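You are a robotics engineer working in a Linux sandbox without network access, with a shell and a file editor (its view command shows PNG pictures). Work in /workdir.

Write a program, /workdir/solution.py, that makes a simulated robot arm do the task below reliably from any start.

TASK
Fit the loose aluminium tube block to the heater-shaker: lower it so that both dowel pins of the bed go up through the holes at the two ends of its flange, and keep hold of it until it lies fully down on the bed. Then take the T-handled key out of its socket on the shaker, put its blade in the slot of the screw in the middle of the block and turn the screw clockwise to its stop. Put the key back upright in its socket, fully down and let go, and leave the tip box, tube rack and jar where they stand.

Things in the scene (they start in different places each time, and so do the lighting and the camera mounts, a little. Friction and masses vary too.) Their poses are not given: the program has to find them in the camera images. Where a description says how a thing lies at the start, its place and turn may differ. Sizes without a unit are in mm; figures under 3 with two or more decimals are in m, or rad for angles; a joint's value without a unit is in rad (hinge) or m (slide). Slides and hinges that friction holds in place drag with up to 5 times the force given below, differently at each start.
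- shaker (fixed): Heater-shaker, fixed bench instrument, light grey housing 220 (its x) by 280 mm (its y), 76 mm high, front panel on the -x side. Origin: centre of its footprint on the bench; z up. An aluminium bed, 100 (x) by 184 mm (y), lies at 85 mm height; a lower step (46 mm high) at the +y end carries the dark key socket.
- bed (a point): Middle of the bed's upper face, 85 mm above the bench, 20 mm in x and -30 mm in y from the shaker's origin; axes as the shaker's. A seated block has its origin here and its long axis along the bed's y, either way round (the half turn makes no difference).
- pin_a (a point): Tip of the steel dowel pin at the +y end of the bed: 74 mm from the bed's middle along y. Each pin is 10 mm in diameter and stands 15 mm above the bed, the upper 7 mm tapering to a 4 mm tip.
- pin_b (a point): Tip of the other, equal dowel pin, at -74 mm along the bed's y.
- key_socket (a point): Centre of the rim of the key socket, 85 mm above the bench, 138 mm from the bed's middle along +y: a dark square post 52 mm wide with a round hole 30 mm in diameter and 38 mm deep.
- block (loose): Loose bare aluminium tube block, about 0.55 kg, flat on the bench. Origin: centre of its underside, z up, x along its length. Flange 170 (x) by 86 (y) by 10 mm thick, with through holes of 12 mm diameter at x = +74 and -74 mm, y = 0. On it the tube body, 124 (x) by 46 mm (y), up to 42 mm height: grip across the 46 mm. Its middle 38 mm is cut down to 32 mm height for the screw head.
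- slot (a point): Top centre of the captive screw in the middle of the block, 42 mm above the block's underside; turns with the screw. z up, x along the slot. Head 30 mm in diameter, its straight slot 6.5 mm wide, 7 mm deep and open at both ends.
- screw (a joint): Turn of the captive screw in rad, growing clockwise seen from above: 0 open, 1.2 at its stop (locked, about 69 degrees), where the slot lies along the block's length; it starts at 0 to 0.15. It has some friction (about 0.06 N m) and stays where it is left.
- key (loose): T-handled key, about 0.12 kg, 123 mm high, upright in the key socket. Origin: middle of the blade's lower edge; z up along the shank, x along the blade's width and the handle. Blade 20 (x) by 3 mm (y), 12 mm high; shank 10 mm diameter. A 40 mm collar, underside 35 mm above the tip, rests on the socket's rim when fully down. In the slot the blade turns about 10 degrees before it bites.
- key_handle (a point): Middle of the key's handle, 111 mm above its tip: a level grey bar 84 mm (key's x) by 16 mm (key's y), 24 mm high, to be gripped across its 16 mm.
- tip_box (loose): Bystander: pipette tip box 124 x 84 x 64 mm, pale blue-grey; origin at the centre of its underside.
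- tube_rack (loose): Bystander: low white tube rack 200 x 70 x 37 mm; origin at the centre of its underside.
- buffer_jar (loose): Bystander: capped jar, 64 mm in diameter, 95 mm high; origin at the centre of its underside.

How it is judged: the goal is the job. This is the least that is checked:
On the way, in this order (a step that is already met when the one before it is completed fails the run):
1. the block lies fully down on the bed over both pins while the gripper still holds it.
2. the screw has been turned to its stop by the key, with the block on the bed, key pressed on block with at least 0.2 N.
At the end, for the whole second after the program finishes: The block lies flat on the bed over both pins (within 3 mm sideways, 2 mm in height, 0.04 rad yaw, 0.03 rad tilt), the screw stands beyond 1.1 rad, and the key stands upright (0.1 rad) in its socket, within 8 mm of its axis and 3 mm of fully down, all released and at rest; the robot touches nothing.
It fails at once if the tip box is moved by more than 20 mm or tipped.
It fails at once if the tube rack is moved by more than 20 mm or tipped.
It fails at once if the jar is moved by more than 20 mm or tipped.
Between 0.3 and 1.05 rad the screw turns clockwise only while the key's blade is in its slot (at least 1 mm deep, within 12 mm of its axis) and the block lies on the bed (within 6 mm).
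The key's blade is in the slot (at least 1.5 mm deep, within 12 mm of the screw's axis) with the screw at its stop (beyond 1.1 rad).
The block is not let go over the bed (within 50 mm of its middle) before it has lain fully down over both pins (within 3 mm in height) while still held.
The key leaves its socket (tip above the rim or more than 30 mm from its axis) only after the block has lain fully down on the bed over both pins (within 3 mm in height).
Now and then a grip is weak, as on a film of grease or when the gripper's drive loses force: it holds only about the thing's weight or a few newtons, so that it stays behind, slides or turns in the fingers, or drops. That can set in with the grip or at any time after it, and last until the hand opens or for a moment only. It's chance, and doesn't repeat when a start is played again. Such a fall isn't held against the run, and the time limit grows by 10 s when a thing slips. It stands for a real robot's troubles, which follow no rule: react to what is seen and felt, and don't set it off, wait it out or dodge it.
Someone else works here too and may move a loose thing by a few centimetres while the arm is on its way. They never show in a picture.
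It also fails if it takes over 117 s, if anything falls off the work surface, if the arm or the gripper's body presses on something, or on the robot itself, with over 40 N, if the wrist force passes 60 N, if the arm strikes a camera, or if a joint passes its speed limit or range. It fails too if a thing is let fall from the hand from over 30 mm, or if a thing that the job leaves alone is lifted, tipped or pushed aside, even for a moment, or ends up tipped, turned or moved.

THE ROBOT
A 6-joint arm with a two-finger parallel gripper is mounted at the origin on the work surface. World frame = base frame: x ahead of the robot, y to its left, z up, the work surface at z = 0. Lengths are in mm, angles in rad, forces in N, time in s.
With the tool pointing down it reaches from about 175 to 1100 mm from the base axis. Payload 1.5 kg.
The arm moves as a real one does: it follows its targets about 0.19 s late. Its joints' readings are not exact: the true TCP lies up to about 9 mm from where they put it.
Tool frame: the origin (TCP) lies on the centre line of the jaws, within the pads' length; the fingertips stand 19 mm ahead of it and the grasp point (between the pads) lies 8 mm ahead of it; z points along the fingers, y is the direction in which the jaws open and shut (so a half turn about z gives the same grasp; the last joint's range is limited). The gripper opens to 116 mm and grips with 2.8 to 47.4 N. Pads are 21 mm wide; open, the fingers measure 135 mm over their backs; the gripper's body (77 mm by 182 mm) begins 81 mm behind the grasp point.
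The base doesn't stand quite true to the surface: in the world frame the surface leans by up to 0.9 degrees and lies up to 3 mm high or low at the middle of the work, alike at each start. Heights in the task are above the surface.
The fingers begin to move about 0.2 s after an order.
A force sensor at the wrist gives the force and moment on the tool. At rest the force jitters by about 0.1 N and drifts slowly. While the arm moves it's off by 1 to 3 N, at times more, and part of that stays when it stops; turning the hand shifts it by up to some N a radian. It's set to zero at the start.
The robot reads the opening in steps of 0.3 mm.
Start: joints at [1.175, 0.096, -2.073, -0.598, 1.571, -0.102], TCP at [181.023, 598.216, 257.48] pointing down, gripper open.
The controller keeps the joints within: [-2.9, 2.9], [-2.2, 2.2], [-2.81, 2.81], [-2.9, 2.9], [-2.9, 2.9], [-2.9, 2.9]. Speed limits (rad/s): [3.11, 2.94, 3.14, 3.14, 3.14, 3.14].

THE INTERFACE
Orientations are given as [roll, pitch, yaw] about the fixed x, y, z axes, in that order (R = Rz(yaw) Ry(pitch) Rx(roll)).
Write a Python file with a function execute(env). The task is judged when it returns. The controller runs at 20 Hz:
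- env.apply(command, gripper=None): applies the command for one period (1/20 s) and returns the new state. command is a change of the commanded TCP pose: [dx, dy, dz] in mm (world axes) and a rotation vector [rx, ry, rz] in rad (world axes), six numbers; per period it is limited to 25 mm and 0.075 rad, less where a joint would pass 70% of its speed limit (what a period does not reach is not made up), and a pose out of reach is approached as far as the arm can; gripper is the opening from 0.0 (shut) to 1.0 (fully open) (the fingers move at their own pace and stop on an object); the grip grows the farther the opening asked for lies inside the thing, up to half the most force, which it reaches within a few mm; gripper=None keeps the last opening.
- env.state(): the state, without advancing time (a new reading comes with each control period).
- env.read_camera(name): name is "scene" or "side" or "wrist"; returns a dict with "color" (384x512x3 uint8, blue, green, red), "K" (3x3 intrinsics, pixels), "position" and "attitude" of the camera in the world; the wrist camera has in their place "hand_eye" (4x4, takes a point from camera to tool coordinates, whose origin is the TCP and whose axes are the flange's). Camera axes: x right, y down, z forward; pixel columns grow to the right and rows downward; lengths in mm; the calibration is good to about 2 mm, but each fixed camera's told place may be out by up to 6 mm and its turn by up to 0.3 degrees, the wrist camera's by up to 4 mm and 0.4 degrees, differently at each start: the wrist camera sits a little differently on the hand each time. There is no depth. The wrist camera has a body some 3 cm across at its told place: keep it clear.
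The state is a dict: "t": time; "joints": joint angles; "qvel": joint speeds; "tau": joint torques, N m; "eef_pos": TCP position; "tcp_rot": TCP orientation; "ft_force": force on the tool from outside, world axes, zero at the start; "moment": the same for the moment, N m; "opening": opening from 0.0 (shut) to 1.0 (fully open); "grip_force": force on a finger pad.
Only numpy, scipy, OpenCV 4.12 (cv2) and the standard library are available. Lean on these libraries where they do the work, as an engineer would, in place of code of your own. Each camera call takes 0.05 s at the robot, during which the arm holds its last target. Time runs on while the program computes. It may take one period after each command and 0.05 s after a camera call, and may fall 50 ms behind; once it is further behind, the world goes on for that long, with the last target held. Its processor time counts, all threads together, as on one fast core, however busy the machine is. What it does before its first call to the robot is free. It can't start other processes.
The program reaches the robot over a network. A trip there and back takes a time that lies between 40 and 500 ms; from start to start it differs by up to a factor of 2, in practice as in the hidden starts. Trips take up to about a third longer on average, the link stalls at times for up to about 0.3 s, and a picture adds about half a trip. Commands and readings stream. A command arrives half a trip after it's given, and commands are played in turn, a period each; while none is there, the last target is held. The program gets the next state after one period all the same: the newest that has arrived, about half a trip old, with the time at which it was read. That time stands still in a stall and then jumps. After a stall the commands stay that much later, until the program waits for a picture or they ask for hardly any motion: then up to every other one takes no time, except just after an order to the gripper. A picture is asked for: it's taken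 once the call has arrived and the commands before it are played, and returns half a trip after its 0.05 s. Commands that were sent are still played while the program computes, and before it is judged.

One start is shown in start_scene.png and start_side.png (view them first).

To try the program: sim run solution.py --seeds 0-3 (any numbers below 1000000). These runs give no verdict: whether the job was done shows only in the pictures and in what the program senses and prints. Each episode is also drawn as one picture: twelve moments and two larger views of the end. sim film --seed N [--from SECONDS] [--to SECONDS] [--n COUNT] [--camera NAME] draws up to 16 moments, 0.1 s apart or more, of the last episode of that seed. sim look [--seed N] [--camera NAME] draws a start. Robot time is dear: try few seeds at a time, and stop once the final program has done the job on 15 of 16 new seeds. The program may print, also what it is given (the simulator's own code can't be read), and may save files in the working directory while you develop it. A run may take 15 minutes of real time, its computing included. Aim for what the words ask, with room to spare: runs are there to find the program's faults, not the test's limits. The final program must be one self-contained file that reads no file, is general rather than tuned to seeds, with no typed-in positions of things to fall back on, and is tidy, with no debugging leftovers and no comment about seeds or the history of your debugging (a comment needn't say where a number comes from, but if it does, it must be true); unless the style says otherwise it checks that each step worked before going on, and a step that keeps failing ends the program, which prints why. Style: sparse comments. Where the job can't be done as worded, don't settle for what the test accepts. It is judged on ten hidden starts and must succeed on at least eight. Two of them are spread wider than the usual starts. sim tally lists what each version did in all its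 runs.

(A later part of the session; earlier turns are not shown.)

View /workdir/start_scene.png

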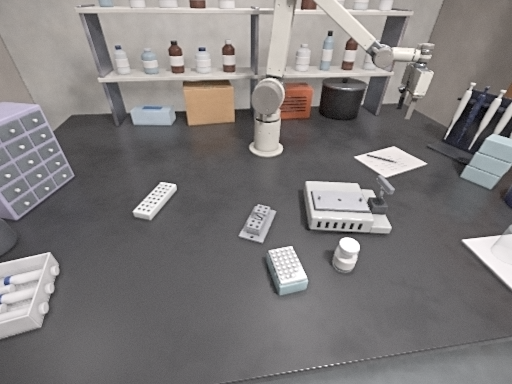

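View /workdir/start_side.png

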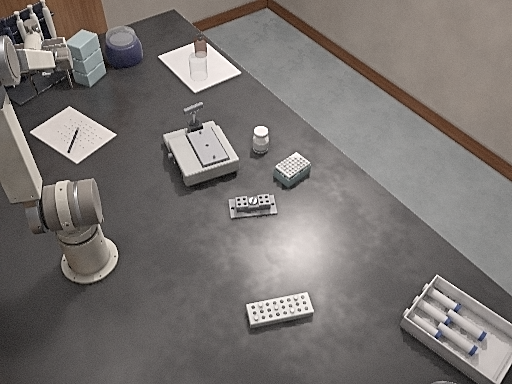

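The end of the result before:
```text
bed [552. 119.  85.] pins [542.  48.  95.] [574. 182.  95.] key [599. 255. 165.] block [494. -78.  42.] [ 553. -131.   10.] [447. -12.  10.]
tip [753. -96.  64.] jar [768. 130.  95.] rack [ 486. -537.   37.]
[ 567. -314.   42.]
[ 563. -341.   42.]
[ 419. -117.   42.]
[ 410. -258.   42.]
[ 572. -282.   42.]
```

```bash
cd /workdir; cat > dev/p1.py <<'E'
import numpy as np, pickle, time
from scipy.spatial.transform import Rotation as Ro
class Arm:
    def __init__(s,env):
        s.env=env; st=env.state(); s.p=np.array(st['eef_pos']); s.yaw=st['tcp_rot'][2]; s.log=[]; s.shots=[]
    def step(s,p,yaw,g=None):
        d=np.r_[p-s.p,0,0,yaw-s.yaw]; st=s.env.apply(d,g); s.p=np.array(p,float); s.yaw=yaw; s.log.append((s.p.copy(),yaw,st)); return st
    def move(s,p,yaw,v=300,w=1.2):
        p=np.array(p,float);p0=s.p.copy();y0=s.yaw
        n=int(max(np.linalg.norm(p-p0)/v*1.57,abs(yaw-y0)/w*1.57,0.4)*20)+1
        for i in range(1,n+1):
            a=.5-.5*np.cos(np.pi*i/n); s.step(p0+a*(p-p0),y0+a*(yaw-y0))
    def hold(s,n,g=None):
        for i in range(n): s.step(s.p,s.yaw,g)
    def shot(s,name='wrist'):
        c=s.env.read_camera(name); s.shots.append((name,c,s.env.state(),s.p.copy(),s.yaw))
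def execute(env):
    a=Arm(env)
    a.shot('scene');a.shot('side')
    Y=1.3
    for p,y in [((500,100,430),Y),((500,-150,430),Y),((494,-78,200),-0.9+np.pi),((494,-78,100),-0.9+np.pi),((494,-78,230),Y),((552,119,230),Y),((552,119,230),Y-1.5),((552,119,230),Y-3.0),((570,190,230),Y),((599,255,230),Y-1.57)]:
        a.move(p,y);a.hold(10);a.shot()
    pickle.dump((a.log,a.shots),open('data/p1.pkl','wb'))
E
sim run dev/p1.py --seeds 0; python3 -c "
import pickle,cv2,numpy as np
np.set_printoptions(precision=4,suppress=True,linewidth=200)
log,sh=pickle.load(open('data/p1.pkl','rb'))
for n,c,st,p,y in sh: print(n,st['t'],st['eef_pos']-p,st['tcp_rot'],y,st['joints'],st['ft_force'])
im=[s[1]['color'] for s in sh]
cv2.imwrite('m1.png',np.vstack([np.hstack(im[i:i+3]) for i in range(0,12,3)]))
"
```

View /workdir/m1.png

```text
seed 0: ran (34.72 s)
  peaks (forces smoothed over 0.04 s; joint_speed as a share of its limit): {'wrist_N': 1.02, 'joint_speed': 0.39}
seed 0 drawn, picture: /workdir/pics/film_2_0.png
1 run
scene 0.5083 [-0.0154 -0.009  -0.025 ] [-3.1414  0.0016  1.277 ] 1.277023619667738 [ 1.1745  0.096  -2.0738 -0.5975  1.5708 -0.1025] [-0.0152  0.0032 -0.0736]
side 1.325 [-0.0239 -0.0155 -0.0319] [-3.1414  0.0016  1.277 ] 1.277023619667738 [ 1.1745  0.096  -2.0738 -0.5975  1.5708 -0.1025] [ 0.0291 -0.0429 -0.0428]
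wrist 5.9583 [0.1351 0.4658 0.7587] [-3.1416 -0.      1.3001] 1.3 [ 0.0726 -0.3211 -2.0599 -0.1681  1.5708 -1.2275] [-0.3039  0.2109 -0.4516]
wrist 8.6667 [0.1493 0.5742 0.7595] [-3.1415 -0.      1.3003] 1.3 [-0.4131 -0.2929 -2.04   -0.1762  1.5708 -1.7134] [-0.445   0.0282 -0.2159]
wrist 11.3333 [0.2867 0.3701 0.9797] [3.1414 0.0003 2.2416] 2.241592653589793 [-0.2839 -0.0736 -2.391  -0.747   1.5708 -2.5255] [-8.3457 -2.4551 -0.6674]
wrist 13.1167 [0.3181 0.3736 1.1871] [3.1411 0.0007 2.2416] 2.241592653589793 [-0.2838  0.1771 -2.447  -1.0541  1.5708 -2.5255] [-7.7623 -2.0969 -0.1672]
wrist 15.6417 [-0.0325  0.4869  0.3791] [-3.1411 -0.      1.3001] 1.3 [-0.2838 -0.1324 -2.3637 -0.66    1.5708 -1.5839] [-0.0466 -0.1244 -0.5153]
wrist 17.9833 [0.1019 0.1344 0.7969] [-3.1415  0.      1.2995] 1.3 [ 0.0991  0.0121 -2.2288 -0.67    1.5708 -1.2004] [-0.6932  0.1304 -0.459 ]
wrist 21.25 [0.153  0.4336 0.7592] [-3.1416  0.     -0.2   ] -0.19999999999999996 [ 0.0996  0.0124 -2.2287 -0.6703  1.5708  0.2996] [ 6.9641 -9.2664 -0.0906]
wrist 24.5 [0.1681 0.4005 0.7827] [-3.1416  0.     -1.7   ] -1.7 [ 0.0996  0.0124 -2.2287 -0.6703  1.5708  1.7996] [ -1.6634 -17.6095  -0.3934]
wrist 29.8167 [0.2056 0.3922 0.8021] [ 3.1414 -0.0001  1.2999] 1.3 [ 0.2157  0.0866 -2.15   -0.6661  1.5708 -1.0842] [-0.3776  0.357  -0.3494]
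wrist 33.1833 [0.106  0.3818 0.7317] [ 3.1416  0.0001 -0.2699] -0.27 [ 0.3046  0.1841 -2.0367 -0.6499  1.5708  0.5746] [ 6.5802 -9.8912  0.4577]
```

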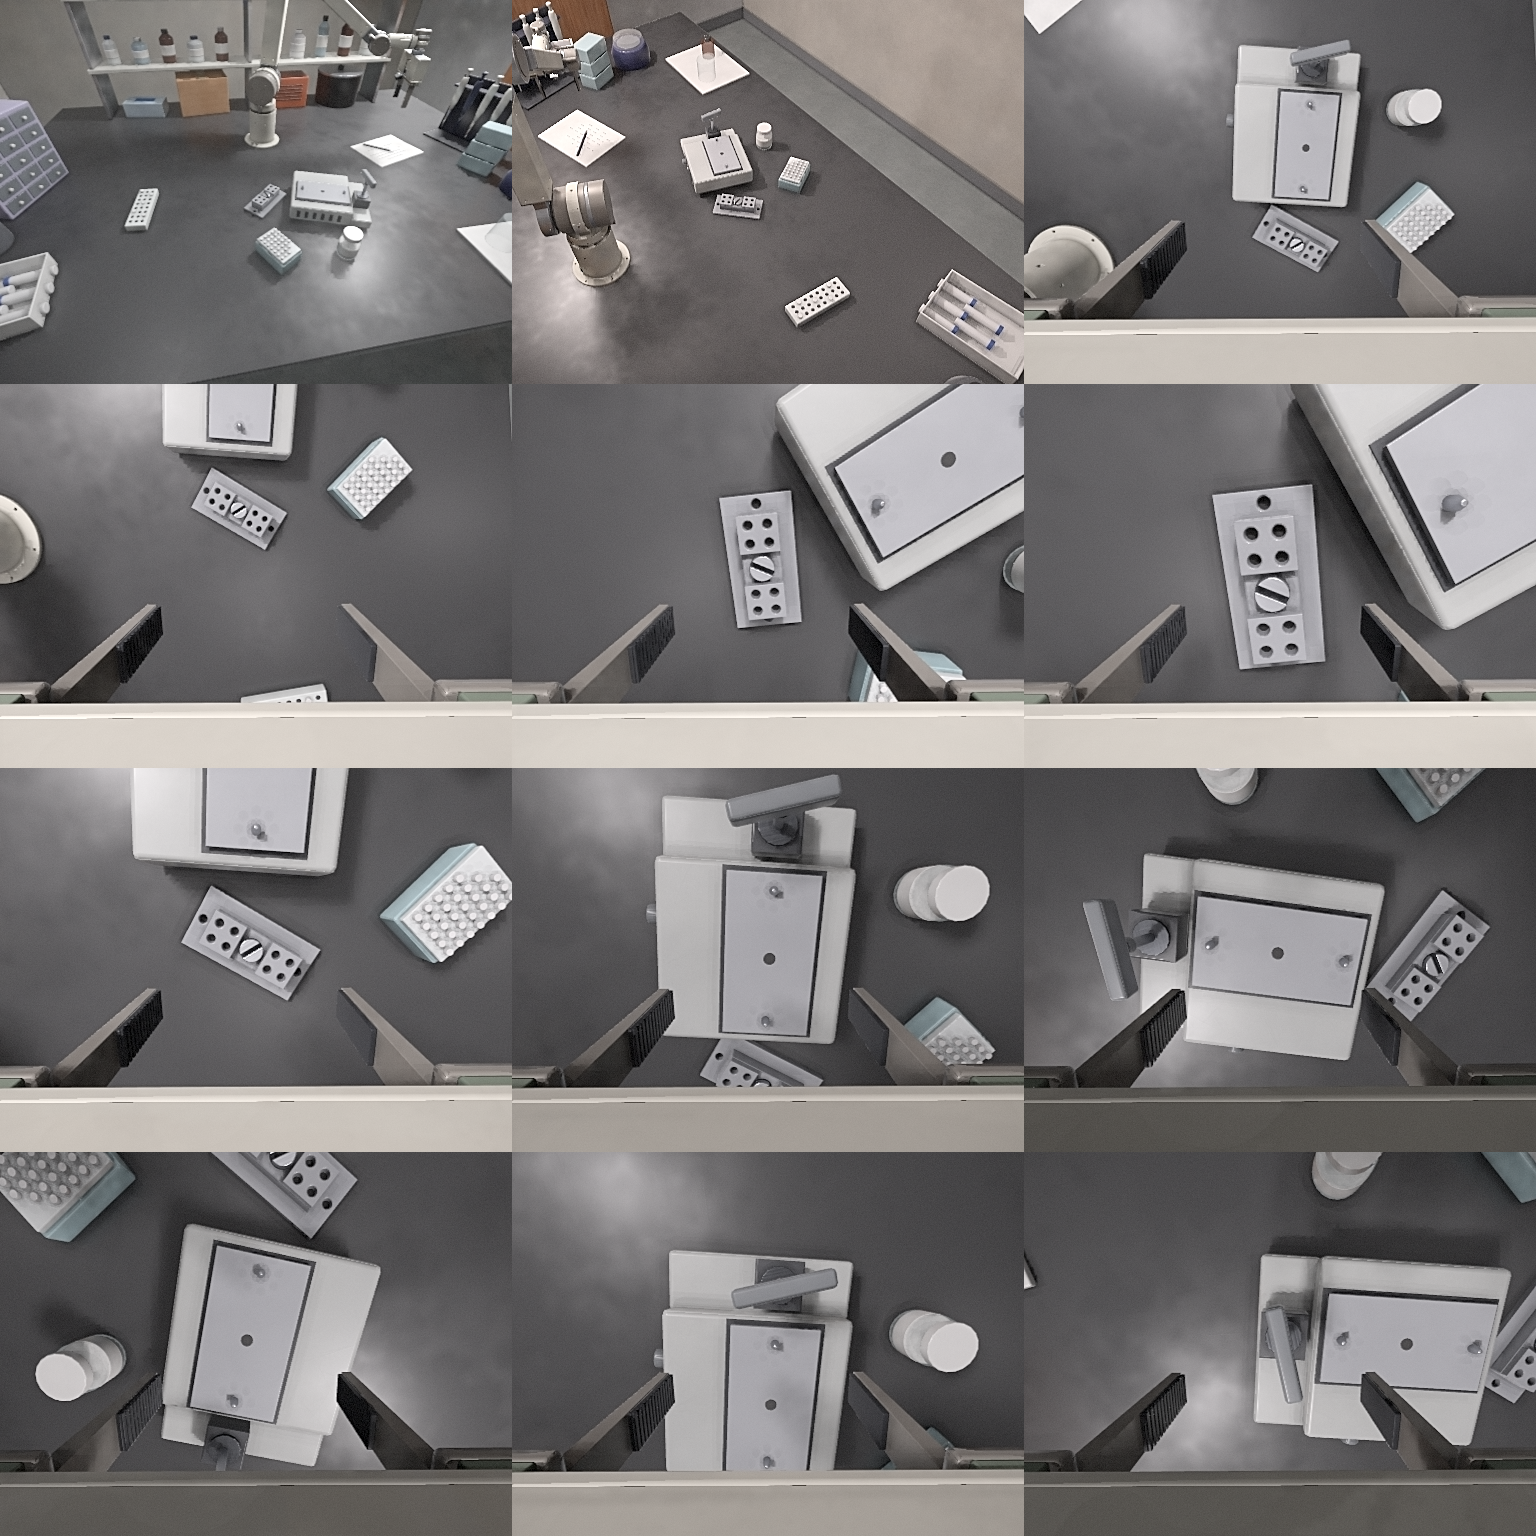

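```bash
cd /workdir; python3 -c "
import pickle,cv2,numpy as np
log,sh=pickle.load(open('data/p1.pkl','rb'))
im=[s[1]['color'] for s in sh]
def z(i,x,y): return cv2.resize(im[i][y:y+200,x:x+200],None,fx=4,fy=4,interpolation=cv2.INTER_CUBIC)
cv2.imwrite('m1.png',np.vstack([np.hstack([z(5,150,90),z(7,160,0)]),np.hstack([z(8,40,90),z(11,210,90)])]))
"
```

View /workdir/m1.png

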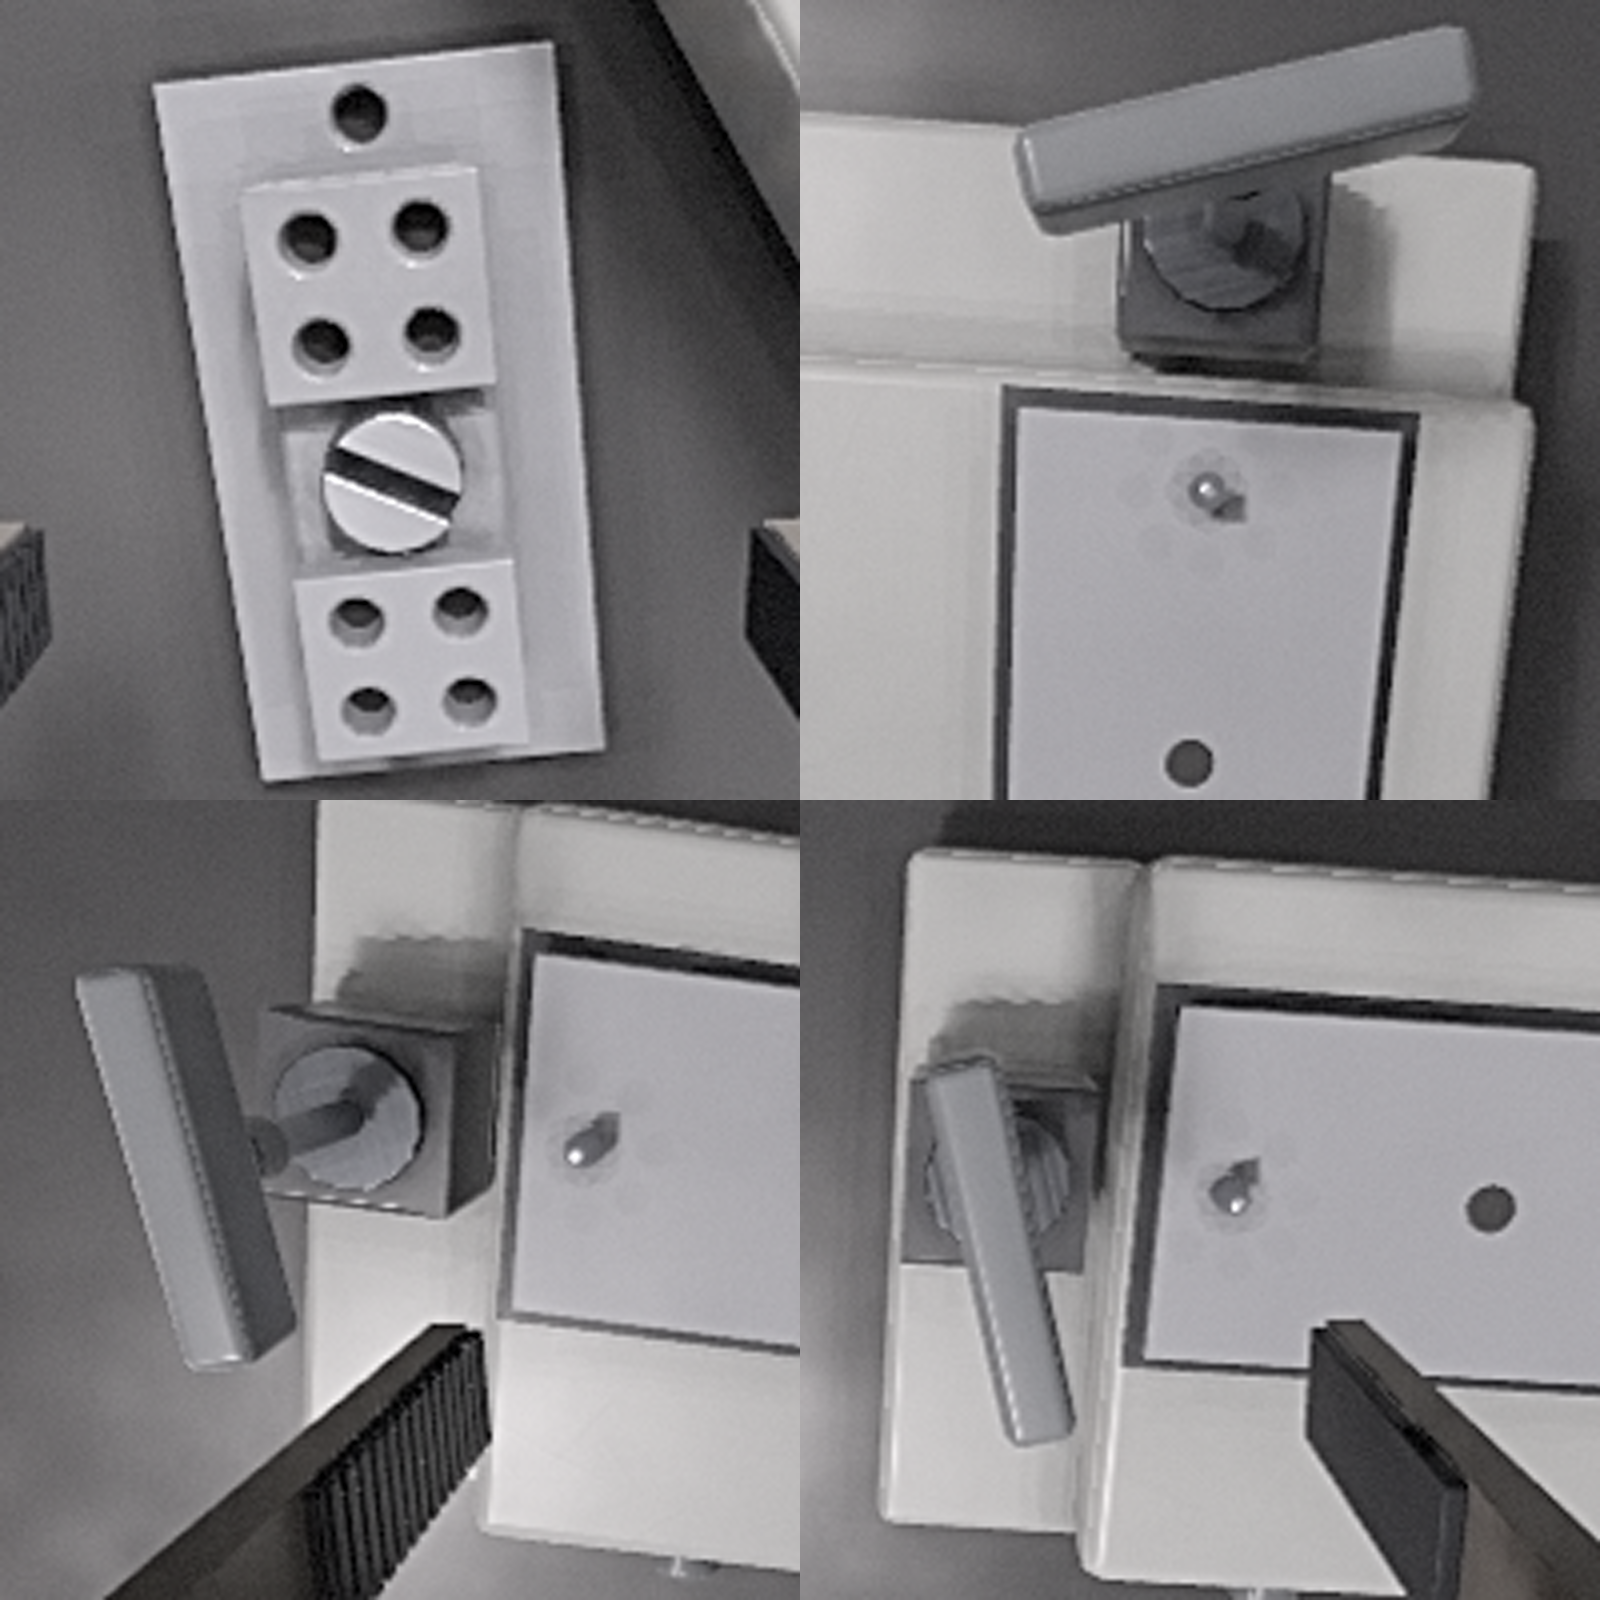

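```bash
cd /workdir; cat > dev/v0.py <<'E'
import numpy as np, cv2, pickle
from scipy.spatial.transform import Rotation as Ro
from scipy.optimize import least_squares
np.set_printoptions(precision=3,suppress=True,linewidth=200)
def T(R,p):
    M=np.eye(4);M[:3,:3]=R;M[:3,3]=p;return M
def tw(v): return T(Ro.from_rotvec(v[3:6]).as_matrix(),v[:3])
def ap(M,P): return P@M[:3,:3].T+M[:3,3]
def proj(K,P,k1=0):
    x=P[:,:2]/P[:,2:]; x=x*(1+k1*(x**2).sum(1,keepdims=True)); return x*K[0,0]+K[:2,2]
def rect(a,b,z,step=3,m=3):
    P=[];N=[]
    for s in (1,-1):
        for t in np.arange(-b+m,b-m+.1,step): P.append((s*a,t,z));N.append((s,0,0))
        for t in np.arange(-a+m,a-m+.1,step): P.append((t,s*b,z));N.append((0,s,0))
    return np.array(P,float),np.array(N,float)
def circ(x,y,z,r,n=16):
    a=np.arange(n)*2*np.pi/n;N=np.c_[np.cos(a),np.sin(a),0*a];return N*r+[x,y,z],N
def search(g,K,M,P,N,rng):
    u=proj(K,ap(M,P));t=proj(K,ap(M,P+np.cross([0,0,1],N)*.1))-u;n=np.c_[t[:,1],-t[:,0]];n/=np.linalg.norm(n,axis=1,keepdims=True)
    n*=np.sign(((proj(K,ap(M,P+N*.1))-u)*n).sum(1))[:,None]
    s=np.arange(-rng-.5,rng+.51,.25)
    q=(u[:,None]+n[:,None]*s[None,:,None]).astype(np.float32)
    pr=cv2.remap(g,q[...,0],q[...,1],cv2.INTER_CUBIC)
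    d=pr[:,:-4]-pr[:,4:];s=s[2:-2]
    i=d[:,1:-1].argmax(1)+1;r=np.arange(len(P));a,b,c=d[r,i-1],d[r,i],d[r,i+1]
    o=s[i]+.25*np.clip(.5*(a-c)/np.minimum(a-2*b+c,-1e-6),-1,1)
    return u+n*o[:,None],n,b
if __name__=='__main__':
    log,sh=pickle.load(open('data/p1.pkl','rb'))
    P,N=rect(50,92,0);P2,N2=circ(0,0,0,6);P=np.r_[P,P2];N=np.r_[N,-N2]
    obs=[]
    for i in [2,7,8,9,10,11]:
        _,c,st,_,_=sh[i];K=c['K'];W=T(Ro.from_euler('xyz',st['tcp_rot']).as_matrix(),st['eef_pos'])
        g=cv2.GaussianBlur(cv2.cvtColor(c['color'],cv2.COLOR_BGR2GRAY).astype(np.float32),(0,0),.6)
        C=np.linalg.inv(W@c['hand_eye'])
        B=T(Ro.from_euler('z',-.3).as_matrix(),[553,119,85])
        d={2:(281,147),7:(257,190),8:(253,185),9:(246,188),10:(258,252),11:(382,192)}[i]
        r=np.linalg.inv(C)[:3,:3]@np.r_[(d-K[:2,2])/K[0,0],1];o=np.linalg.inv(C)[:3,3];B[:3,3]=o+r*(85-o[2])/r[2]
        for rng in (7,5,3,2,2):
            q,n,b=search(g,K,C@B,P,N,rng);ok=(b>15)&(q[:,1]<312)
            f=lambda v:((proj(K,ap(C@B@tw(v),P[ok]))-q[ok])*n[ok]).sum(1)
            R=least_squares(f,np.zeros(6),loss='cauchy',f_scale=.3,x_scale=[1,1,1,.01,.01,.01]);B=B@tw(R.x)
        print(i,B[:3,3],Ro.from_matrix(B[:3,:3]).as_euler('xyz',degrees=True),ok.sum(),np.median(abs(R.fun)),R.fun[-16:].mean())
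        ok[ok]=abs(R.fun)<.7
        obs.append((W,P[ok],q[ok],n[ok]))
    H=c['hand_eye']
    for mode in [(0,0,0),(0,0,1),(1,0,1),(1,1,1)]:
      for sel in ([1,2,3],[0,1,2,3,4,5]):
        def f(v):
            K2=K.copy();K2[0,0]*=1+v[12]*mode[0]
            return np.concatenate([((proj(K2,ap(np.linalg.inv(W@H@tw(v[6:]))@B@tw(v),P),v[13]*mode[1])-q)*n).sum(1)+v[14]*mode[2] for W,P,q,n in [obs[j] for j in sel]]+[v[6:9]/20,v[12:]*.1])
        R=least_squares(f,np.zeros(15),x_scale='jac');print(mode,len(sel),R.x[6:9],np.degrees(R.x[9:12]),R.x[12:],R.fun.std(),(B@tw(R.x))[:3,3],Ro.from_matrix((B@tw(R.x))[:3,:3]).as_euler('xyz',degrees=True))
E
python3 dev/v0.py
```

```text
2 [554.565 113.13   82.932] [  0.991  -0.24  -19.02 ] 200 0.09999294571193157 0.23114024241284434
7 [556.725 113.647  82.92 ] [  0.62    0.785 -19.024] 200 0.10993114963435532 0.6475999777505486
8 [554.178 117.178  82.738] [  0.139   0.852 -19.069] 200 0.1070935644231073 0.6360378654886878
9 [557.826 119.874  82.959] [ -0.145   0.148 -19.145] 200 0.07191628516298884 0.5754120426559035
10 [556.492 112.905  83.591] [ -0.322  -0.269 -19.047] 162 0.09831433418584658 0.5519923439333034
11 [555.145 116.778  82.69 ] [  0.746   0.87  -19.239] 187 0.0977514030269178 0.654414493197696
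(0, 0, 0) 3 [-2.329 -5.545 -1.286] [-0.41   0.435 -2.92 ] [0. 0. 0.] 0.20025451836423935 [557.608 116.941  83.448] [  0.261   0.84  -16.131]
(0, 0, 0) 6 [-1.556 -2.542  1.779] [0.19  0.268 0.396] [0. 0. 0.] 0.26358941061649815 [557.249 116.394  80.496] [  0.316   0.411 -19.447]
(0, 0, 1) 3 [-1.219 -5.549 -1.325] [-0.449  0.227 -2.051] [ 0.     0.    -0.151] 0.1931808248139781 [557.583 116.848  84.281] [  0.265   0.975 -17.026]
(0, 0, 1) 6 [-1.707 -2.273  1.888] [0.223 0.295 0.396] [ 0.     0.    -0.115] 0.2580115792918834 [557.273 116.441  80.913] [  0.289   0.474 -19.442]
(1, 0, 1) 3 [-1.978 -7.422 -1.748] [-0.576  0.357 -2.551] [ 0.016  0.    -0.166] 0.19218246632913769 [557.599 116.903  79.536] [  0.261   1.014 -16.507]
(1, 0, 1) 6 [-1.61  -2.216  1.901] [0.191 0.279 0.396] [-0.004  0.    -0.097] 0.25736846051057455 [557.276 116.439  81.992] [  0.294   0.472 -19.444]
(1, 1, 1) 3 [-3.165 -5.057 -1.161] [-0.476  0.583 -2.876] [-0.002 -0.065 -0.268] 0.175142345388245 [557.592 116.945  86.95 ] [  0.242   0.831 -16.15 ]
(1, 1, 1) 6 [-1.849 -2.268  1.649] [0.201 0.319 0.379] [-0.003  0.006 -0.058] 0.2515970517802962 [557.29  116.411  81.444] [  0.433   0.512 -19.429]
```

```bash
cd /workdir; cat > dev/t1.py <<'E'
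from v0 import *
log,sh=pickle.load(open('data/p1.pkl','rb'))
g=np.mean([cv2.cvtColor(s[1]['color'],cv2.COLOR_BGR2GRAY).astype(float) for s in sh[2:7]],0)
xs=np.arange(4,510,12);ys=[]
for x in xs:
    d=np.diff(g[310:326,x-3:x+4].mean(1));i=d.argmax();ys.append(310.5+i+.5*(d[i-1]-d[i+1])/(d[i-1]-2*d[i]+d[i+1]))
print(np.array(ys));print(np.polyfit((xs-256)/285,(np.array(ys)-192)/285,2))
E
PYTHONPATH=dev python3 dev/t1.py
```

```text
Traceback (most recent call last):
  File "/workdir/dev/t1.py", line 1, in <module>
    from v0 import *
  File "/workdir/dev/v0.py", line 1, in <module>
    import numpy as np, cv2, pickle
ModuleNotFoundError: No module named 'cv2'
```

```bash
cd /workdir; python3 dev/t1.py
```

```text
[310.488 319.436 319.365 319.287 319.24  319.253 319.113 319.115 319.106 319.152 318.817 318.729 318.632 318.564 318.484 318.445 318.422 318.36  318.352 318.345 318.332 318.236 318.268 318.264
 318.015 317.879 317.814 317.574 317.495 317.468 317.418 317.38  317.33  317.288 317.263 317.257 317.176 317.203 317.004 317.275 317.083 316.897 316.683]
[-0.006 -0.003  0.444]
```

```bash
cd /workdir; cat > dev/t2.py <<'E'
from v0 import *
log,sh=pickle.load(open('data/p1.pkl','rb'))
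def cam(i):
    _,c,st,_,_=sh[i];W=T(Ro.from_euler('xyz',st['tcp_rot']).as_matrix(),st['eef_pos'])
    return c['K'],np.linalg.inv(W@c['hand_eye']@tw(np.r_[-1.7,-2.27,1.89,np.radians([.223,.295,.396])])),c['color']
def rectify(i,M,z,xr,yr,s):
    K,C,im=cam(i);x,y=np.meshgrid(np.arange(*xr,s),-np.arange(-yr[1],-yr[0],s))
    u=proj(K,ap(C@M,np.c_[x.ravel(),y.ravel(),np.full(x.size,z)])).reshape(*x.shape,2).astype(np.float32)
    o=cv2.remap(im,u[...,0],u[...,1],cv2.INTER_CUBIC)
    for t in range(-200,201,10):
        cv2.putText(o,str(t),(int((t-xr[0])/s),12),0,.3,(0,255,255)) if t%20==0 else 0
        cv2.putText(o,str(t),(0,int((yr[1]-t)/s)),0,.3,(0,255,255)) if t%20==0 else 0
        for r in range(-200,201,10): cv2.circle(o,(int((t-xr[0])/s),int((yr[1]-r)/s)),1,(0,0,255),-1)
    return o
B=T(Ro.from_euler('xyz',[.289,.474,-19.44],degrees=True).as_matrix(),[557.27,116.44,80.9])
a=rectify(7,B,-9,(-140,110),(-130,190),1/3);b=rectify(10,B,88,(-60,60),(80,190),1/4)
K,C,im=cam(5)
# block
g=cv2.GaussianBlur(cv2.cvtColor(im,cv2.COLOR_BGR2GRAY).astype(np.float32),(0,0),.6)
Ci=np.linalg.inv(C)
def bp(u,z):
    r=Ci[:3,:3]@np.r_[(u-K[:2,2])/K[0,0],1];return Ci[:3,3]+r*(z-Ci[2,3])/r[2]
c=bp(np.array([248,210]),38);h=bp(np.array([239.5,119]),6)
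M=T(Ro.from_euler('z',np.arctan2(*(h-c)[1::-1])).as_matrix(),c-[0,0,42])
Ps=[rect(85,43,10),circ(0,0,42,15,32)]+[(p+[s*40.5,0,0],n) for s in (1,-1) for p,n in [rect(21.5,23,42)]]
P=np.concatenate([p for p,n in Ps]);N=np.concatenate([n for p,n in Ps])
for rng in (5,3,2,2):
    q,n,bb=search(g,K,C@M,P,N,rng);ok=(bb>8)
    f=lambda v:((proj(K,ap(C@M@tw(v),P[ok]))-q[ok])*n[ok]).sum(1)
    R=least_squares(f,np.zeros(6),loss='cauchy',f_scale=.3,x_scale=[1,1,1,.01,.01,.01]);M=M@tw(R.x)
print(M[:3,3],Ro.from_matrix(M[:3,:3]).as_euler('xyz',degrees=True),np.median(abs(R.fun)))
d=rectify(5,M,42,(-75,75),(-40,40),1/5)
o=np.zeros((960,1500,3),np.uint8);o[:,:750]=a;o[:440,750:1230]=b;o[500:900,750:]=d
cv2.imwrite('m1.png',o)
E
python3 dev/t2.py
```

View /workdir/m1.png

```text
[491.182 -76.992  -6.047] [ -0.102  -0.86  134.097] 0.1665917612222266
```

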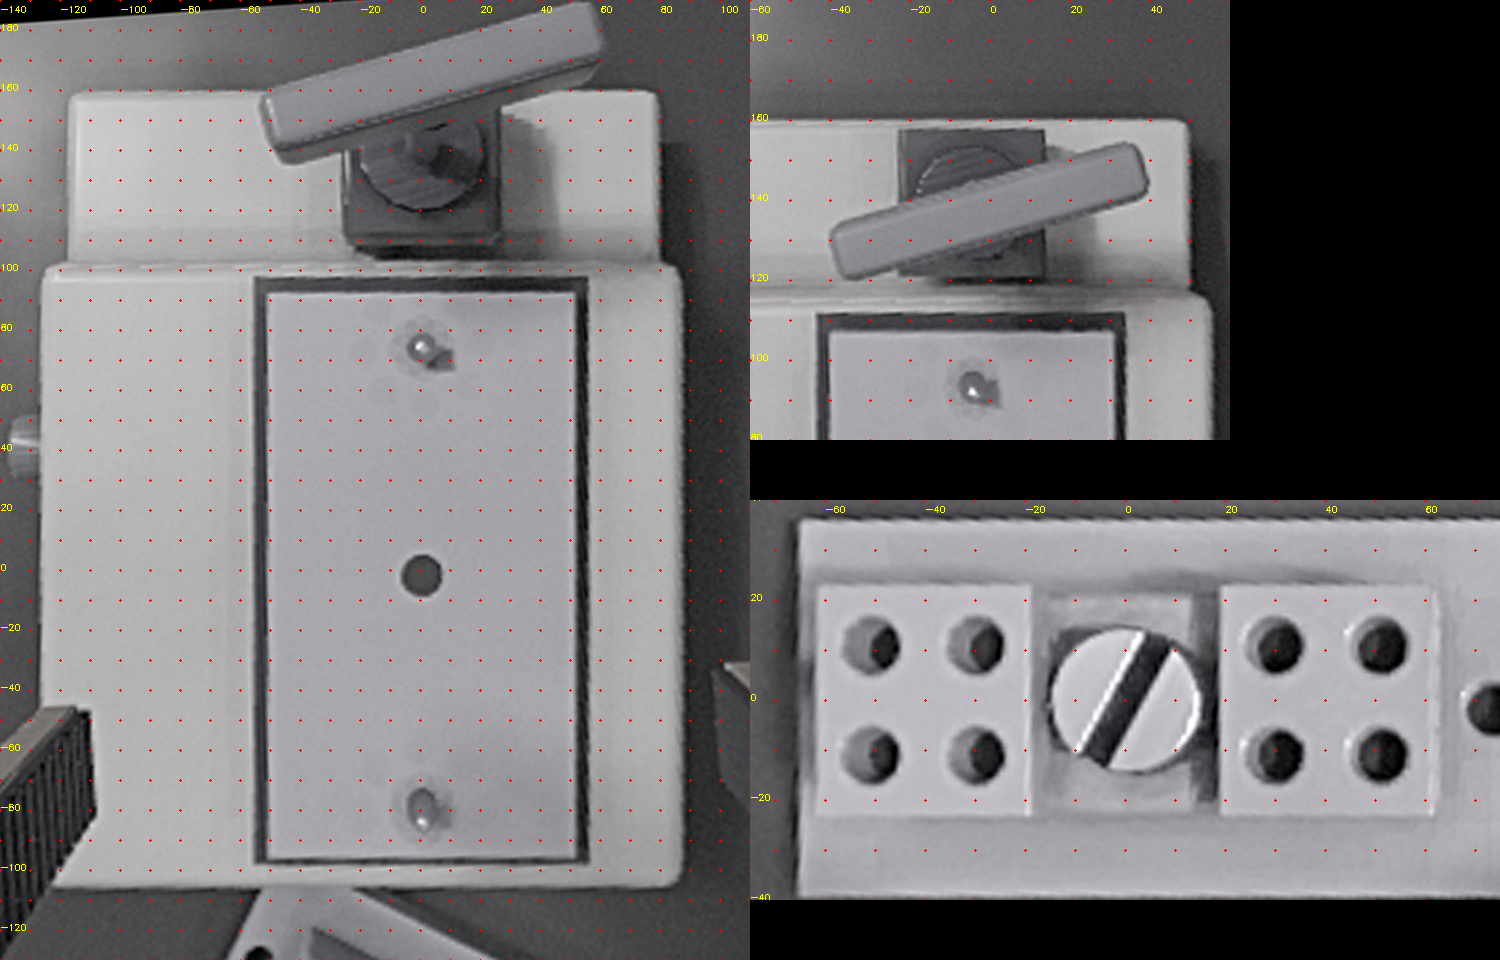

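```bash
cd /workdir; cat > dev/t3.py <<'E'
from v0 import *
log,sh=pickle.load(open('data/p1.pkl','rb'))
for i,(p,y,s) in enumerate(log[:150]):
    if i>35: print(i,round(s['t'],3),p,s['eef_pos'],round(s['tcp_rot'][2],4),abs(s['qvel']).max().round(4),s['ft_force'],s['moment'])
for s in sh: print(s[2]['t'],s[2]['qvel'],s[2]['moment'])
E
python3 dev/t3.py
```

```text
36 3.167 [374.864 295.194 362.049] [272.038 457.109 307.209] 1.284 0.4649 [-0.619  0.25  -0.869] [ 0.01   0.01  -0.016]
37 3.217 [382.351 283.515 366.115] [278.992 446.238 311.017] 1.2845 0.4858 [-0.707 -0.774  0.582] [ 0.021  0.016 -0.009]
38 3.225 [389.741 271.988 370.127] [280.158 444.395 311.645] 1.2846 0.4871 [-0.406 -0.953  0.42 ] [ 0.017  0.009 -0.004]
39 3.258 [397.015 260.641 374.078] [284.928 436.982 314.244] 1.2849 0.4997 [0.431 0.528 0.02 ] [ 0.022  0.009 -0.003]
40 3.308 [404.158 249.5   377.956] [292.152 425.683 318.158] 1.2855 0.5177 [ 0.667 -0.859 -0.452] [-0.007  0.016 -0.002]
41 3.358 [411.151 238.592 381.753] [299.488 414.224 322.172] 1.286 0.5327 [-0.489 -0.973 -0.652] [-0.009  0.017  0.003]
42 3.492 [417.979 227.941 385.461] [319.473 382.977 333.051] 1.2873 0.5703 [-0.197  1.059 -0.924] [0.016 0.025 0.012]
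43 3.542 [424.626 217.572 389.071] [327.069 371.095 337.201] 1.2879 0.579 [ 0.329 -0.149 -1.787] [ 0.02   0.017 -0.004]
44 3.567 [431.077 207.51  392.573] [330.884 365.131 339.283] 1.2881 0.5843 [-0.291 -1.199 -0.266] [ 0.008  0.007 -0.004]
45 3.567 [437.316 197.779 395.961] [330.884 365.131 339.283] 1.2881 0.5843 [-0.291 -1.199 -0.266] [ 0.008  0.007 -0.004]
46 3.617 [443.328 188.4   399.226] [338.503 353.146 343.392] 1.2886 0.592 [-0.649 -0.236 -1.104] [-0.002  0.01   0.008]
47 3.667 [449.1   179.396 402.361] [345.915 340.99  347.062] 1.2891 0.5966 [-0.822  0.144 -0.147] [ 0.013  0.012 -0.006]
48 3.717 [454.619 170.788 405.357] [353.021 328.669 350.158] 1.2895 0.5976 [-0.657 -0.337 -0.177] [-0.006 -0.001  0.007]
49 3.758 [459.87  162.597 408.209] [358.707 318.347 352.329] 1.2899 0.5988 [ 0.411 -0.12   0.887] [ 0.005  0.005 -0.006]
50 3.808 [464.843 154.84  410.909] [365.295 305.929 354.508] 1.2903 0.5975 [ 0.284 -0.284 -1.006] [-0.002  0.01   0.021]
51 3.858 [469.525 147.536 413.452] [372.024 293.834 357.143] 1.2907 0.5933 [-0.001  0.104 -0.765] [0.01  0.011 0.001]
52 3.958 [473.906 140.703 415.83 ] [386.47  270.8   364.569] 1.2916 0.5777 [-0.628  0.877 -0.61 ] [0.015 0.019 0.003]
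53 4.008 [477.975 134.356 418.04 ] [393.784 259.649 368.717] 1.2919 0.5681 [-0.288  0.924 -0.408] [ 0.024 -0.004  0.001]
54 4.058 [481.722 128.51  420.075] [400.93  248.682 372.742] 1.2923 0.5542 [-0.044 -0.239  1.006] [0.014 0.007 0.009]
55 4.142 [485.14  123.179 421.931] [411.785 232.022 378.876] 1.2903 0.4175 [ 0.38  -1.949 -0.339] [-0.063 -0.041 -0.001]
56 4.192 [488.22  118.375 423.603] [416.525 224.713 381.634] 1.2897 0.3501 [ 0.506 -0.917  0.142] [ 0.    -0.013 -0.011]
57 4.242 [490.954 114.11  425.088] [420.485 218.086 383.715] 1.2916 0.3739 [-0.053 -0.237  0.203] [ 0.022  0.01  -0.005]
58 4.292 [493.337 110.393 426.382] [424.653 210.896 386.087] 1.2936 0.4007 [-0.729  0.605 -0.472] [0.048 0.015 0.009]
59 4.342 [495.363 107.233 427.482] [429.436 202.974 389.21 ] 1.2949 0.4153 [-1.049 -0.109 -1.295] [0.02  0.035 0.006]
60 4.392 [497.027 104.637 428.386] [434.666 194.526 393.04 ] 1.2955 0.4184 [-1.171  1.112 -0.652] [0.031 0.019 0.007]
61 4.417 [498.326 102.612 429.091] [437.387 190.227 395.108] 1.2956 0.4169 [-1.387  0.663  0.039] [0.016 0.008 0.009]
62 4.417 [499.255 101.162 429.595] [437.387 190.227 395.108] 1.2956 0.4169 [-1.387  0.663  0.039] [0.016 0.008 0.009]
63 4.458 [499.814 100.291 429.899] [441.977 183.044 398.392] 1.2956 0.4094 [ 0.5    0.652 -0.571] [-0.005  0.013 -0.003]
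64 4.508 [500. 100. 430.] [447.447 174.559 401.932] 1.2956 0.3958 [ 0.026  0.092 -0.463] [-0.009  0.009 -0.   ]
65 4.558 [500. 100. 430.] [452.73  166.331 405.022] 1.2956 0.3766 [ 0.282  1.117 -0.943] [0.001 0.001 0.006]
66 4.658 [500. 100. 430.] [462.5   150.981 410.331] 1.2958 0.3324 [ 0.158 -0.546 -0.469] [ 0.008  0.017 -0.006]
67 4.708 [500. 100. 430.] [466.981 143.962 412.737] 1.2959 0.3087 [-0.437 -0.69   0.384] [-0.007 -0.003 -0.012]
68 4.783 [500. 100. 430.] [473.241 134.337 416.186] 1.2962 0.2732 [-0.861 -0.542 -0.49 ] [-0.016  0.025  0.005]
69 4.833 [500. 100. 430.] [477.459 128.663 418.551] 1.2966 0.2475 [-0.184 -0.127 -0.68 ] [0.003 0.004 0.001]
70 4.883 [500. 100. 430.] [481.662 123.58  420.963] 1.297 0.2226 [ 0.127 -0.531  0.289] [ 0.015  0.004 -0.001]
71 4.925 [500. 100. 430.] [484.95  119.77  422.811] 1.2975 0.2017 [0.101 0.332 0.213] [-0.011  0.001  0.003]
72 4.95 [500. 100. 430.] [486.778 117.63  423.813] 1.2977 0.1899 [ 0.113  0.066 -0.241] [-0.008  0.003 -0.003]
73 5.0 [500. 100. 430.] [490.033 113.757 425.531] 1.2981 0.1642 [ 0.203 -0.45  -0.186] [-0.008  0.014  0.002]
74 5.05 [500. 100. 430.] [492.696 110.411 426.832] 1.2985 0.1389 [-0.067 -0.277 -0.248] [-0.002 -0.01   0.004]
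75 6.008 [500.     99.155 430.   ] [500.126 100.443 430.759] 1.3001 0.0004 [-0.318  0.239 -0.328] [ 0.014  0.006 -0.001]
76 6.058 [500.     96.631 430.   ] [500.135 100.434 430.753] 1.3001 0.0012 [-0.249  0.206 -0.364] [ 0.014  0.011 -0.003]
77 6.108 [500.     92.462 430.   ] [500.137 100.409 430.729] 1.3 0.0008 [-0.301  0.182 -0.328] [0.015 0.018 0.007]
78 6.158 [500.     86.704 430.   ] [500.147 100.413 430.77 ] 1.3001 0.0019 [-0.285  0.252 -0.392] [ 0.019  0.008 -0.004]
79 6.208 [500.     79.436 430.   ] [500.151 100.417 430.76 ] 1.3 0.0021 [-0.303  0.202 -0.452] [0.016 0.014 0.015]
80 6.258 [500.     70.756 430.   ] [500.155 100.395 430.76 ] 1.2999 0.0019 [-0.276  0.233 -0.426] [ 0.009  0.002 -0.002]
81 6.283 [500.    60.78 430.  ] [500.159 100.412 430.776] 1.3 0.0018 [-0.394  0.244 -0.512] [ 0.009  0.007 -0.014]
82 6.283 [500.     49.645 430.   ] [500.159 100.412 430.776] 1.3 0.0018 [-0.394  0.244 -0.512] [ 0.009  0.007 -0.014]
83 6.325 [500.   37.5 430. ] [500.16  100.417 430.781] 1.3 0.0011 [-0.27   0.11  -0.379] [0.015 0.002 0.011]
84 6.375 [500.    24.51 430.  ] [500.159 100.418 430.768] 1.3 0.0019 [-0.181  0.284 -0.526] [ 0.015  0.008 -0.011]
85 6.425 [500.    10.85 430.  ] [500.158 100.409 430.763] 1.3 0.0026 [-0.308  0.202 -0.512] [ 0.017  0.011 -0.018]
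86 6.575 [500.     -3.294 430.   ] [500.151 100.409 430.761] 1.3 0.0017 [-0.291  0.22  -0.458] [0.014 0.001 0.008]
87 6.625 [500.    -17.732 430.   ] [500.187 100.202 430.752] 1.3005 0.0283 [-0.515  0.485 -0.281] [0.052 0.013 0.009]
88 6.625 [500.    -32.268 430.   ] [500.187 100.202 430.752] 1.3005 0.0283 [-0.515  0.485 -0.281] [0.052 0.013 0.009]
89 6.658 [500.    -46.706 430.   ] [500.301  99.744 430.793] 1.3009 0.0507 [ 0.098  0.742 -0.306] [0.045 0.005 0.001]
90 6.708 [500.   -60.85 430.  ] [500.588  98.24  430.787] 1.3015 0.0934 [ 0.175  0.917 -0.029] [ 0.063  0.    -0.004]
91 6.758 [500.   -74.51 430.  ] [501.051  95.587 430.75 ] 1.3021 0.143 [-0.734  0.65   0.1  ] [ 0.055  0.021 -0.007]
92 6.867 [500.  -87.5 430. ] [502.29   84.752 430.978] 1.3024 0.2623 [-0.308  1.108  0.444] [ 0.091  0.027 -0.003]
93 6.917 [500.    -99.645 430.   ] [502.957  77.414 432.203] 1.3023 0.3206 [-1.24   0.901  0.526] [0.052 0.009 0.002]
94 6.967 [ 500.   -110.78  430.  ] [503.372  68.683 433.399] 1.302 0.371 [-0.288  0.572  0.149] [ 0.058  0.012 -0.013]
95 6.967 [ 500.    -120.756  430.   ] [503.372  68.683 433.399] 1.302 0.371 [-0.288  0.572  0.149] [ 0.058  0.012 -0.013]
96 6.967 [ 500.    -129.436  430.   ] [503.372  68.683 433.399] 1.302 0.371 [-0.288  0.572  0.149] [ 0.058  0.012 -0.013]
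97 7.017 [ 500.    -136.704  430.   ] [503.476  59.036 433.976] 1.3008 0.3803 [-0.442 -0.265  0.279] [-0.002  0.009  0.008]
98 7.067 [ 500.    -142.462  430.   ] [503.403  49.722 434.176] 1.2999 0.3697 [-0.758  0.264  0.267] [0.018 0.011 0.002]
99 7.117 [ 500.    -146.631  430.   ] [503.316  40.115 434.071] 1.3002 0.4158 [-0.689  1.39   0.471] [0.071 0.015 0.012]
100 7.267 [ 500.    -149.155  430.   ] [503.378   4.499 433.983] 1.3011 0.5331 [-0.876  1.392 -0.241] [ 0.047  0.02  -0.015]
101 7.342 [ 500. -150.  430.] [503.119 -16.164 433.978] 1.3006 0.5585 [ 1.26  -0.301  0.148] [ 0.009  0.006 -0.002]
102 7.392 [ 500. -150.  430.] [502.474 -30.24  433.972] 1.3001 0.5574 [-0.651  0.757  1.477] [ 0.013  0.014 -0.007]
103 7.442 [ 500. -150.  430.] [501.479 -44.196 433.904] 1.2995 0.5519 [-0.963  1.396 -0.321] [0.01  0.017 0.001]
104 7.475 [ 500. -150.  430.] [500.711 -53.332 433.477] 1.2992 0.5392 [-0.772  0.767  0.205] [0.012 0.018 0.002]
105 7.475 [ 500. -150.  430.] [500.711 -53.332 433.477] 1.2992 0.5392 [-0.772  0.767  0.205] [0.012 0.018 0.002]
106 7.508 [ 500. -150.  430.] [499.912 -62.295 432.663] 1.2988 0.5254 [-0.699  0.507 -0.254] [-0.008  0.008 -0.006]
107 7.558 [ 500. -150.  430.] [498.741 -75.263 431.04 ] 1.2983 0.5004 [ 0.035  0.581 -0.663] [ 0.007  0.025 -0.014]
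108 7.608 [ 500. -150.  430.] [497.936 -87.61  429.89 ] 1.2979 0.463 [-0.69  -0.016 -1.159] [-0.004  0.032 -0.005]
109 7.742 [ 500. -150.  430.] [ 497.008 -116.371  429.053] 1.2967 0.3492 [-0.678  0.324 -0.134] [-0.005  0.014  0.002]
110 7.792 [ 500. -150.  430.] [ 497.081 -125.184  429.235] 1.2963 0.2983 [-0.244  0.243  0.015] [-0.02   0.002  0.004]
111 7.833 [ 500. -150.  430.] [ 497.227 -131.495  429.387] 1.2961 0.2475 [-0.178  0.229 -0.096] [-0.021  0.02   0.001]
112 8.692 [ 499.978 -149.738  429.162] [ 500.133 -149.445  430.748] 1.3002 0.0019 [-0.473  0.165 -0.1  ] [ 0.022  0.025 -0.015]
113 8.742 [ 499.913 -148.954  426.658] [ 500.142 -149.479  430.744] 1.3002 0.0012 [-0.367  0.123 -0.087] [0.016 0.011 0.01 ]
114 8.792 [ 499.805 -147.661  422.527] [ 500.136 -149.515  430.74 ] 1.3001 0.0014 [-0.304  0.187 -0.152] [ 0.001  0.022 -0.002]
115 8.867 [ 499.656 -145.876  416.827] [ 500.14  -149.57   430.772] 1.3 0.0026 [-0.421  0.22  -0.2  ] [0.008 0.014 0.006]
116 8.917 [ 499.469 -143.627  409.643] [ 500.145 -149.571  430.747] 1.3 0.0015 [-0.428  0.179 -0.142] [ 0.016  0.018 -0.008]
117 8.967 [ 499.246 -140.946  401.079] [ 500.145 -149.584  430.757] 1.3 0.0015 [-0.476  0.14  -0.073] [ 0.018 -0.    -0.003]
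118 9.008 [ 498.989 -137.872  391.259] [ 500.149 -149.581  430.764] 1.3 0.0015 [-0.412  0.2   -0.118] [0.018 0.021 0.009]
119 9.05 [ 498.704 -134.45   380.327] [ 500.143 -149.596  430.766] 1.3 0.0012 [-0.434  0.097 -0.184] [ 0.011  0.028 -0.003]
120 9.1 [ 498.394 -130.73   368.443] [ 500.15  -149.584  430.763] 1.3 0.0014 [-0.457  0.258 -0.126] [0.03  0.015 0.004]
121 9.15 [ 498.064 -126.766  355.78 ] [ 500.151 -149.591  430.777] 1.3 0.0019 [-0.42   0.127 -0.138] [0.008 0.038 0.007]
122 9.225 [ 497.718 -122.615  342.521] [ 500.164 -149.607  430.782] 1.3 0.0021 [-0.536  0.078 -0.231] [0.015 0.033 0.004]
123 9.275 [ 497.362 -118.339  328.862] [ 500.282 -149.64   430.833] 1.3013 0.0424 [-0.506  0.288  0.141] [ 0.021  0.043 -0.005]
124 9.325 [ 497. -114.  315.] [ 500.677 -149.816  431.118] 1.3049 0.1015 [-0.27   0.373 -0.227] [0.033 0.027 0.002]
125 9.35 [ 496.638 -109.661  301.138] [ 501.024 -149.968  431.341] 1.3077 0.1291 [ 0.023  0.268 -0.483] [ 0.022  0.016 -0.002]
126 9.35 [ 496.282 -105.385  287.479] [ 501.024 -149.968  431.341] 1.3077 0.1291 [ 0.023  0.268 -0.483] [ 0.022  0.016 -0.002]
127 9.4 [ 495.936 -101.234  274.22 ] [ 501.977 -150.388  431.733] 1.316 0.2038 [-0.947  0.045  0.738] [-0.001  0.025 -0.002]
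128 9.45 [495.606 -97.27  261.557] [ 502.534 -150.623  430.212] 1.3285 0.2956 [-0.497 -0.15   1.378] [-0.008  0.023 -0.005]
129 9.5 [495.296 -93.55  249.673] [ 502.38  -150.005  425.755] 1.3466 0.3751 [-1.041  0.067  0.642] [ 0.002  0.03  -0.002]
130 9.642 [495.011 -90.128 238.741] [ 500.938 -145.12   407.376] 1.4111 0.5127 [-0.019 -1.291  0.65 ] [-0.008  0.062 -0.002]
131 9.692 [494.754 -87.054 228.921] [ 501.169 -142.95   400.164] 1.4435 0.6155 [-1.064 -0.313  0.24 ] [-0.009  0.055  0.013]
132 9.742 [494.531 -84.373 220.357] [ 501.374 -140.253  391.448] 1.4816 0.7085 [-1.767 -0.055  0.281] [0.022 0.088 0.003]
133 9.792 [494.344 -82.124 213.173] [ 501.396 -137.053  381.111] 1.5247 0.7844 [-2.848  0.677  0.454] [0.02  0.102 0.01 ]
134 9.842 [494.195 -80.339 207.473] [ 501.25  -133.435  369.397] 1.5719 0.8456 [-2.846  0.544  0.877] [-0.002  0.099 -0.005]
135 9.858 [494.087 -79.046 203.342] [ 501.172 -132.174  365.25 ] 1.5884 0.8629 [-3.714 -0.338  0.081] [ 0.018  0.117 -0.007]
136 9.908 [494.022 -78.262 200.838] [ 500.916 -128.174  352.329] 1.6397 0.9036 [-3.706  1.058 -0.969] [ 0.009  0.12  -0.005]
137 9.958 [494. -78. 200.] [ 500.644 -124.016  338.881] 1.693 0.9298 [-5.131  0.076 -1.25 ] [-0.009  0.152  0.01 ]
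138 10.008 [494. -78. 200.] [ 500.39  -119.781  325.248] 1.7476 0.9404 [-5.291  1.255 -1.948] [0.001 0.177 0.008]
139 10.092 [494. -78. 200.] [ 499.88  -112.669  302.359] 1.8386 0.9287 [-4.133 -0.319 -0.225] [ 0.01   0.176 -0.007]
140 10.142 [494. -78. 200.] [ 499.55  -108.472  288.938] 1.8922 0.9046 [-4.998  0.408 -1.902] [-0.006  0.214 -0.008]
141 10.192 [494. -78. 200.] [ 499.199 -104.429  275.95 ] 1.9438 0.8648 [-6.563  0.848 -0.176] [-0.016  0.225 -0.003]
142 10.233 [494. -78. 200.] [ 498.859 -101.193  265.565] 1.9849 0.8239 [-7.808  0.5   -0.266] [-0.013  0.233 -0.004]
143 10.283 [494. -78. 200.] [498.438 -97.51  253.825] 2.0312 0.7622 [-7.294 -1.69  -0.815] [-0.013  0.235  0.008]
144 10.333 [494. -78. 200.] [498.023 -94.13  243.055] 2.0737 0.6885 [-6.115 -1.676 -1.483] [-0.017  0.257 -0.001]
145 10.367 [494. -78. 200.] [497.737 -92.059 236.451] 2.0995 0.6336 [-6.72  -2.326 -1.655] [-0.016  0.26  -0.007]
146 10.417 [494. -78. 200.] [497.306 -89.294 227.635] 2.1337 0.5237 [-7.308 -1.124 -0.291] [-0.042  0.269  0.012]
147 10.467 [494. -78. 200.] [496.816 -86.973 220.266] 2.1618 0.434 [-6.667 -1.06  -1.025] [-0.026  0.255 -0.002]
148 11.383 [494.    -78.    197.975] [494.263 -77.607 200.918] 2.2416 0.0015 [-8.377 -2.446 -0.625] [-0.076  0.295 -0.004]
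149 11.425 [494.    -78.    192.063] [494.234 -77.608 200.868] 2.2416 0.0016 [-8.181 -2.484 -0.714] [-0.076  0.288 -0.014]
0.5083 [ 0.001 -0.001  0.    -0.002 -0.001  0.001] [0.007 0.003 0.008]
1.325 [-0.001 -0.001  0.     0.     0.001  0.001] [-0.004  0.004  0.003]
5.9583 [ 0.     0.     0.002 -0.001 -0.    -0.001] [0.001 0.011 0.002]
8.6667 [-0.002  0.001  0.001 -0.002 -0.    -0.   ] [0.014 0.027 0.008]
11.3333 [-0.001 -0.001  0.    -0.     0.001 -0.001] [-0.076  0.288 -0.018]
13.1167 [ 0.     0.007 -0.     0.003  0.001  0.   ] [-0.066  0.285  0.   ]
15.6417 [ 0.001 -0.001  0.002  0.002 -0.001  0.   ] [-0.005  0.007  0.007]
17.9833 [ 0.004  0.002  0.    -0.003 -0.     0.001] [0.008 0.017 0.004]
21.25 [-0.     0.     0.001  0.     0.001 -0.   ] [-0.332 -0.236 -0.113]
24.5 [ 0.001 -0.001  0.    -0.001 -0.002  0.   ] [-0.615  0.062 -0.158]
29.8167 [-0.     0.     0.001  0.004 -0.001  0.001] [0.014 0.014 0.003]
33.1833 [ 0.001  0.001  0.001 -0.    -0.    -0.   ] [-0.349 -0.228 -0.114]
```

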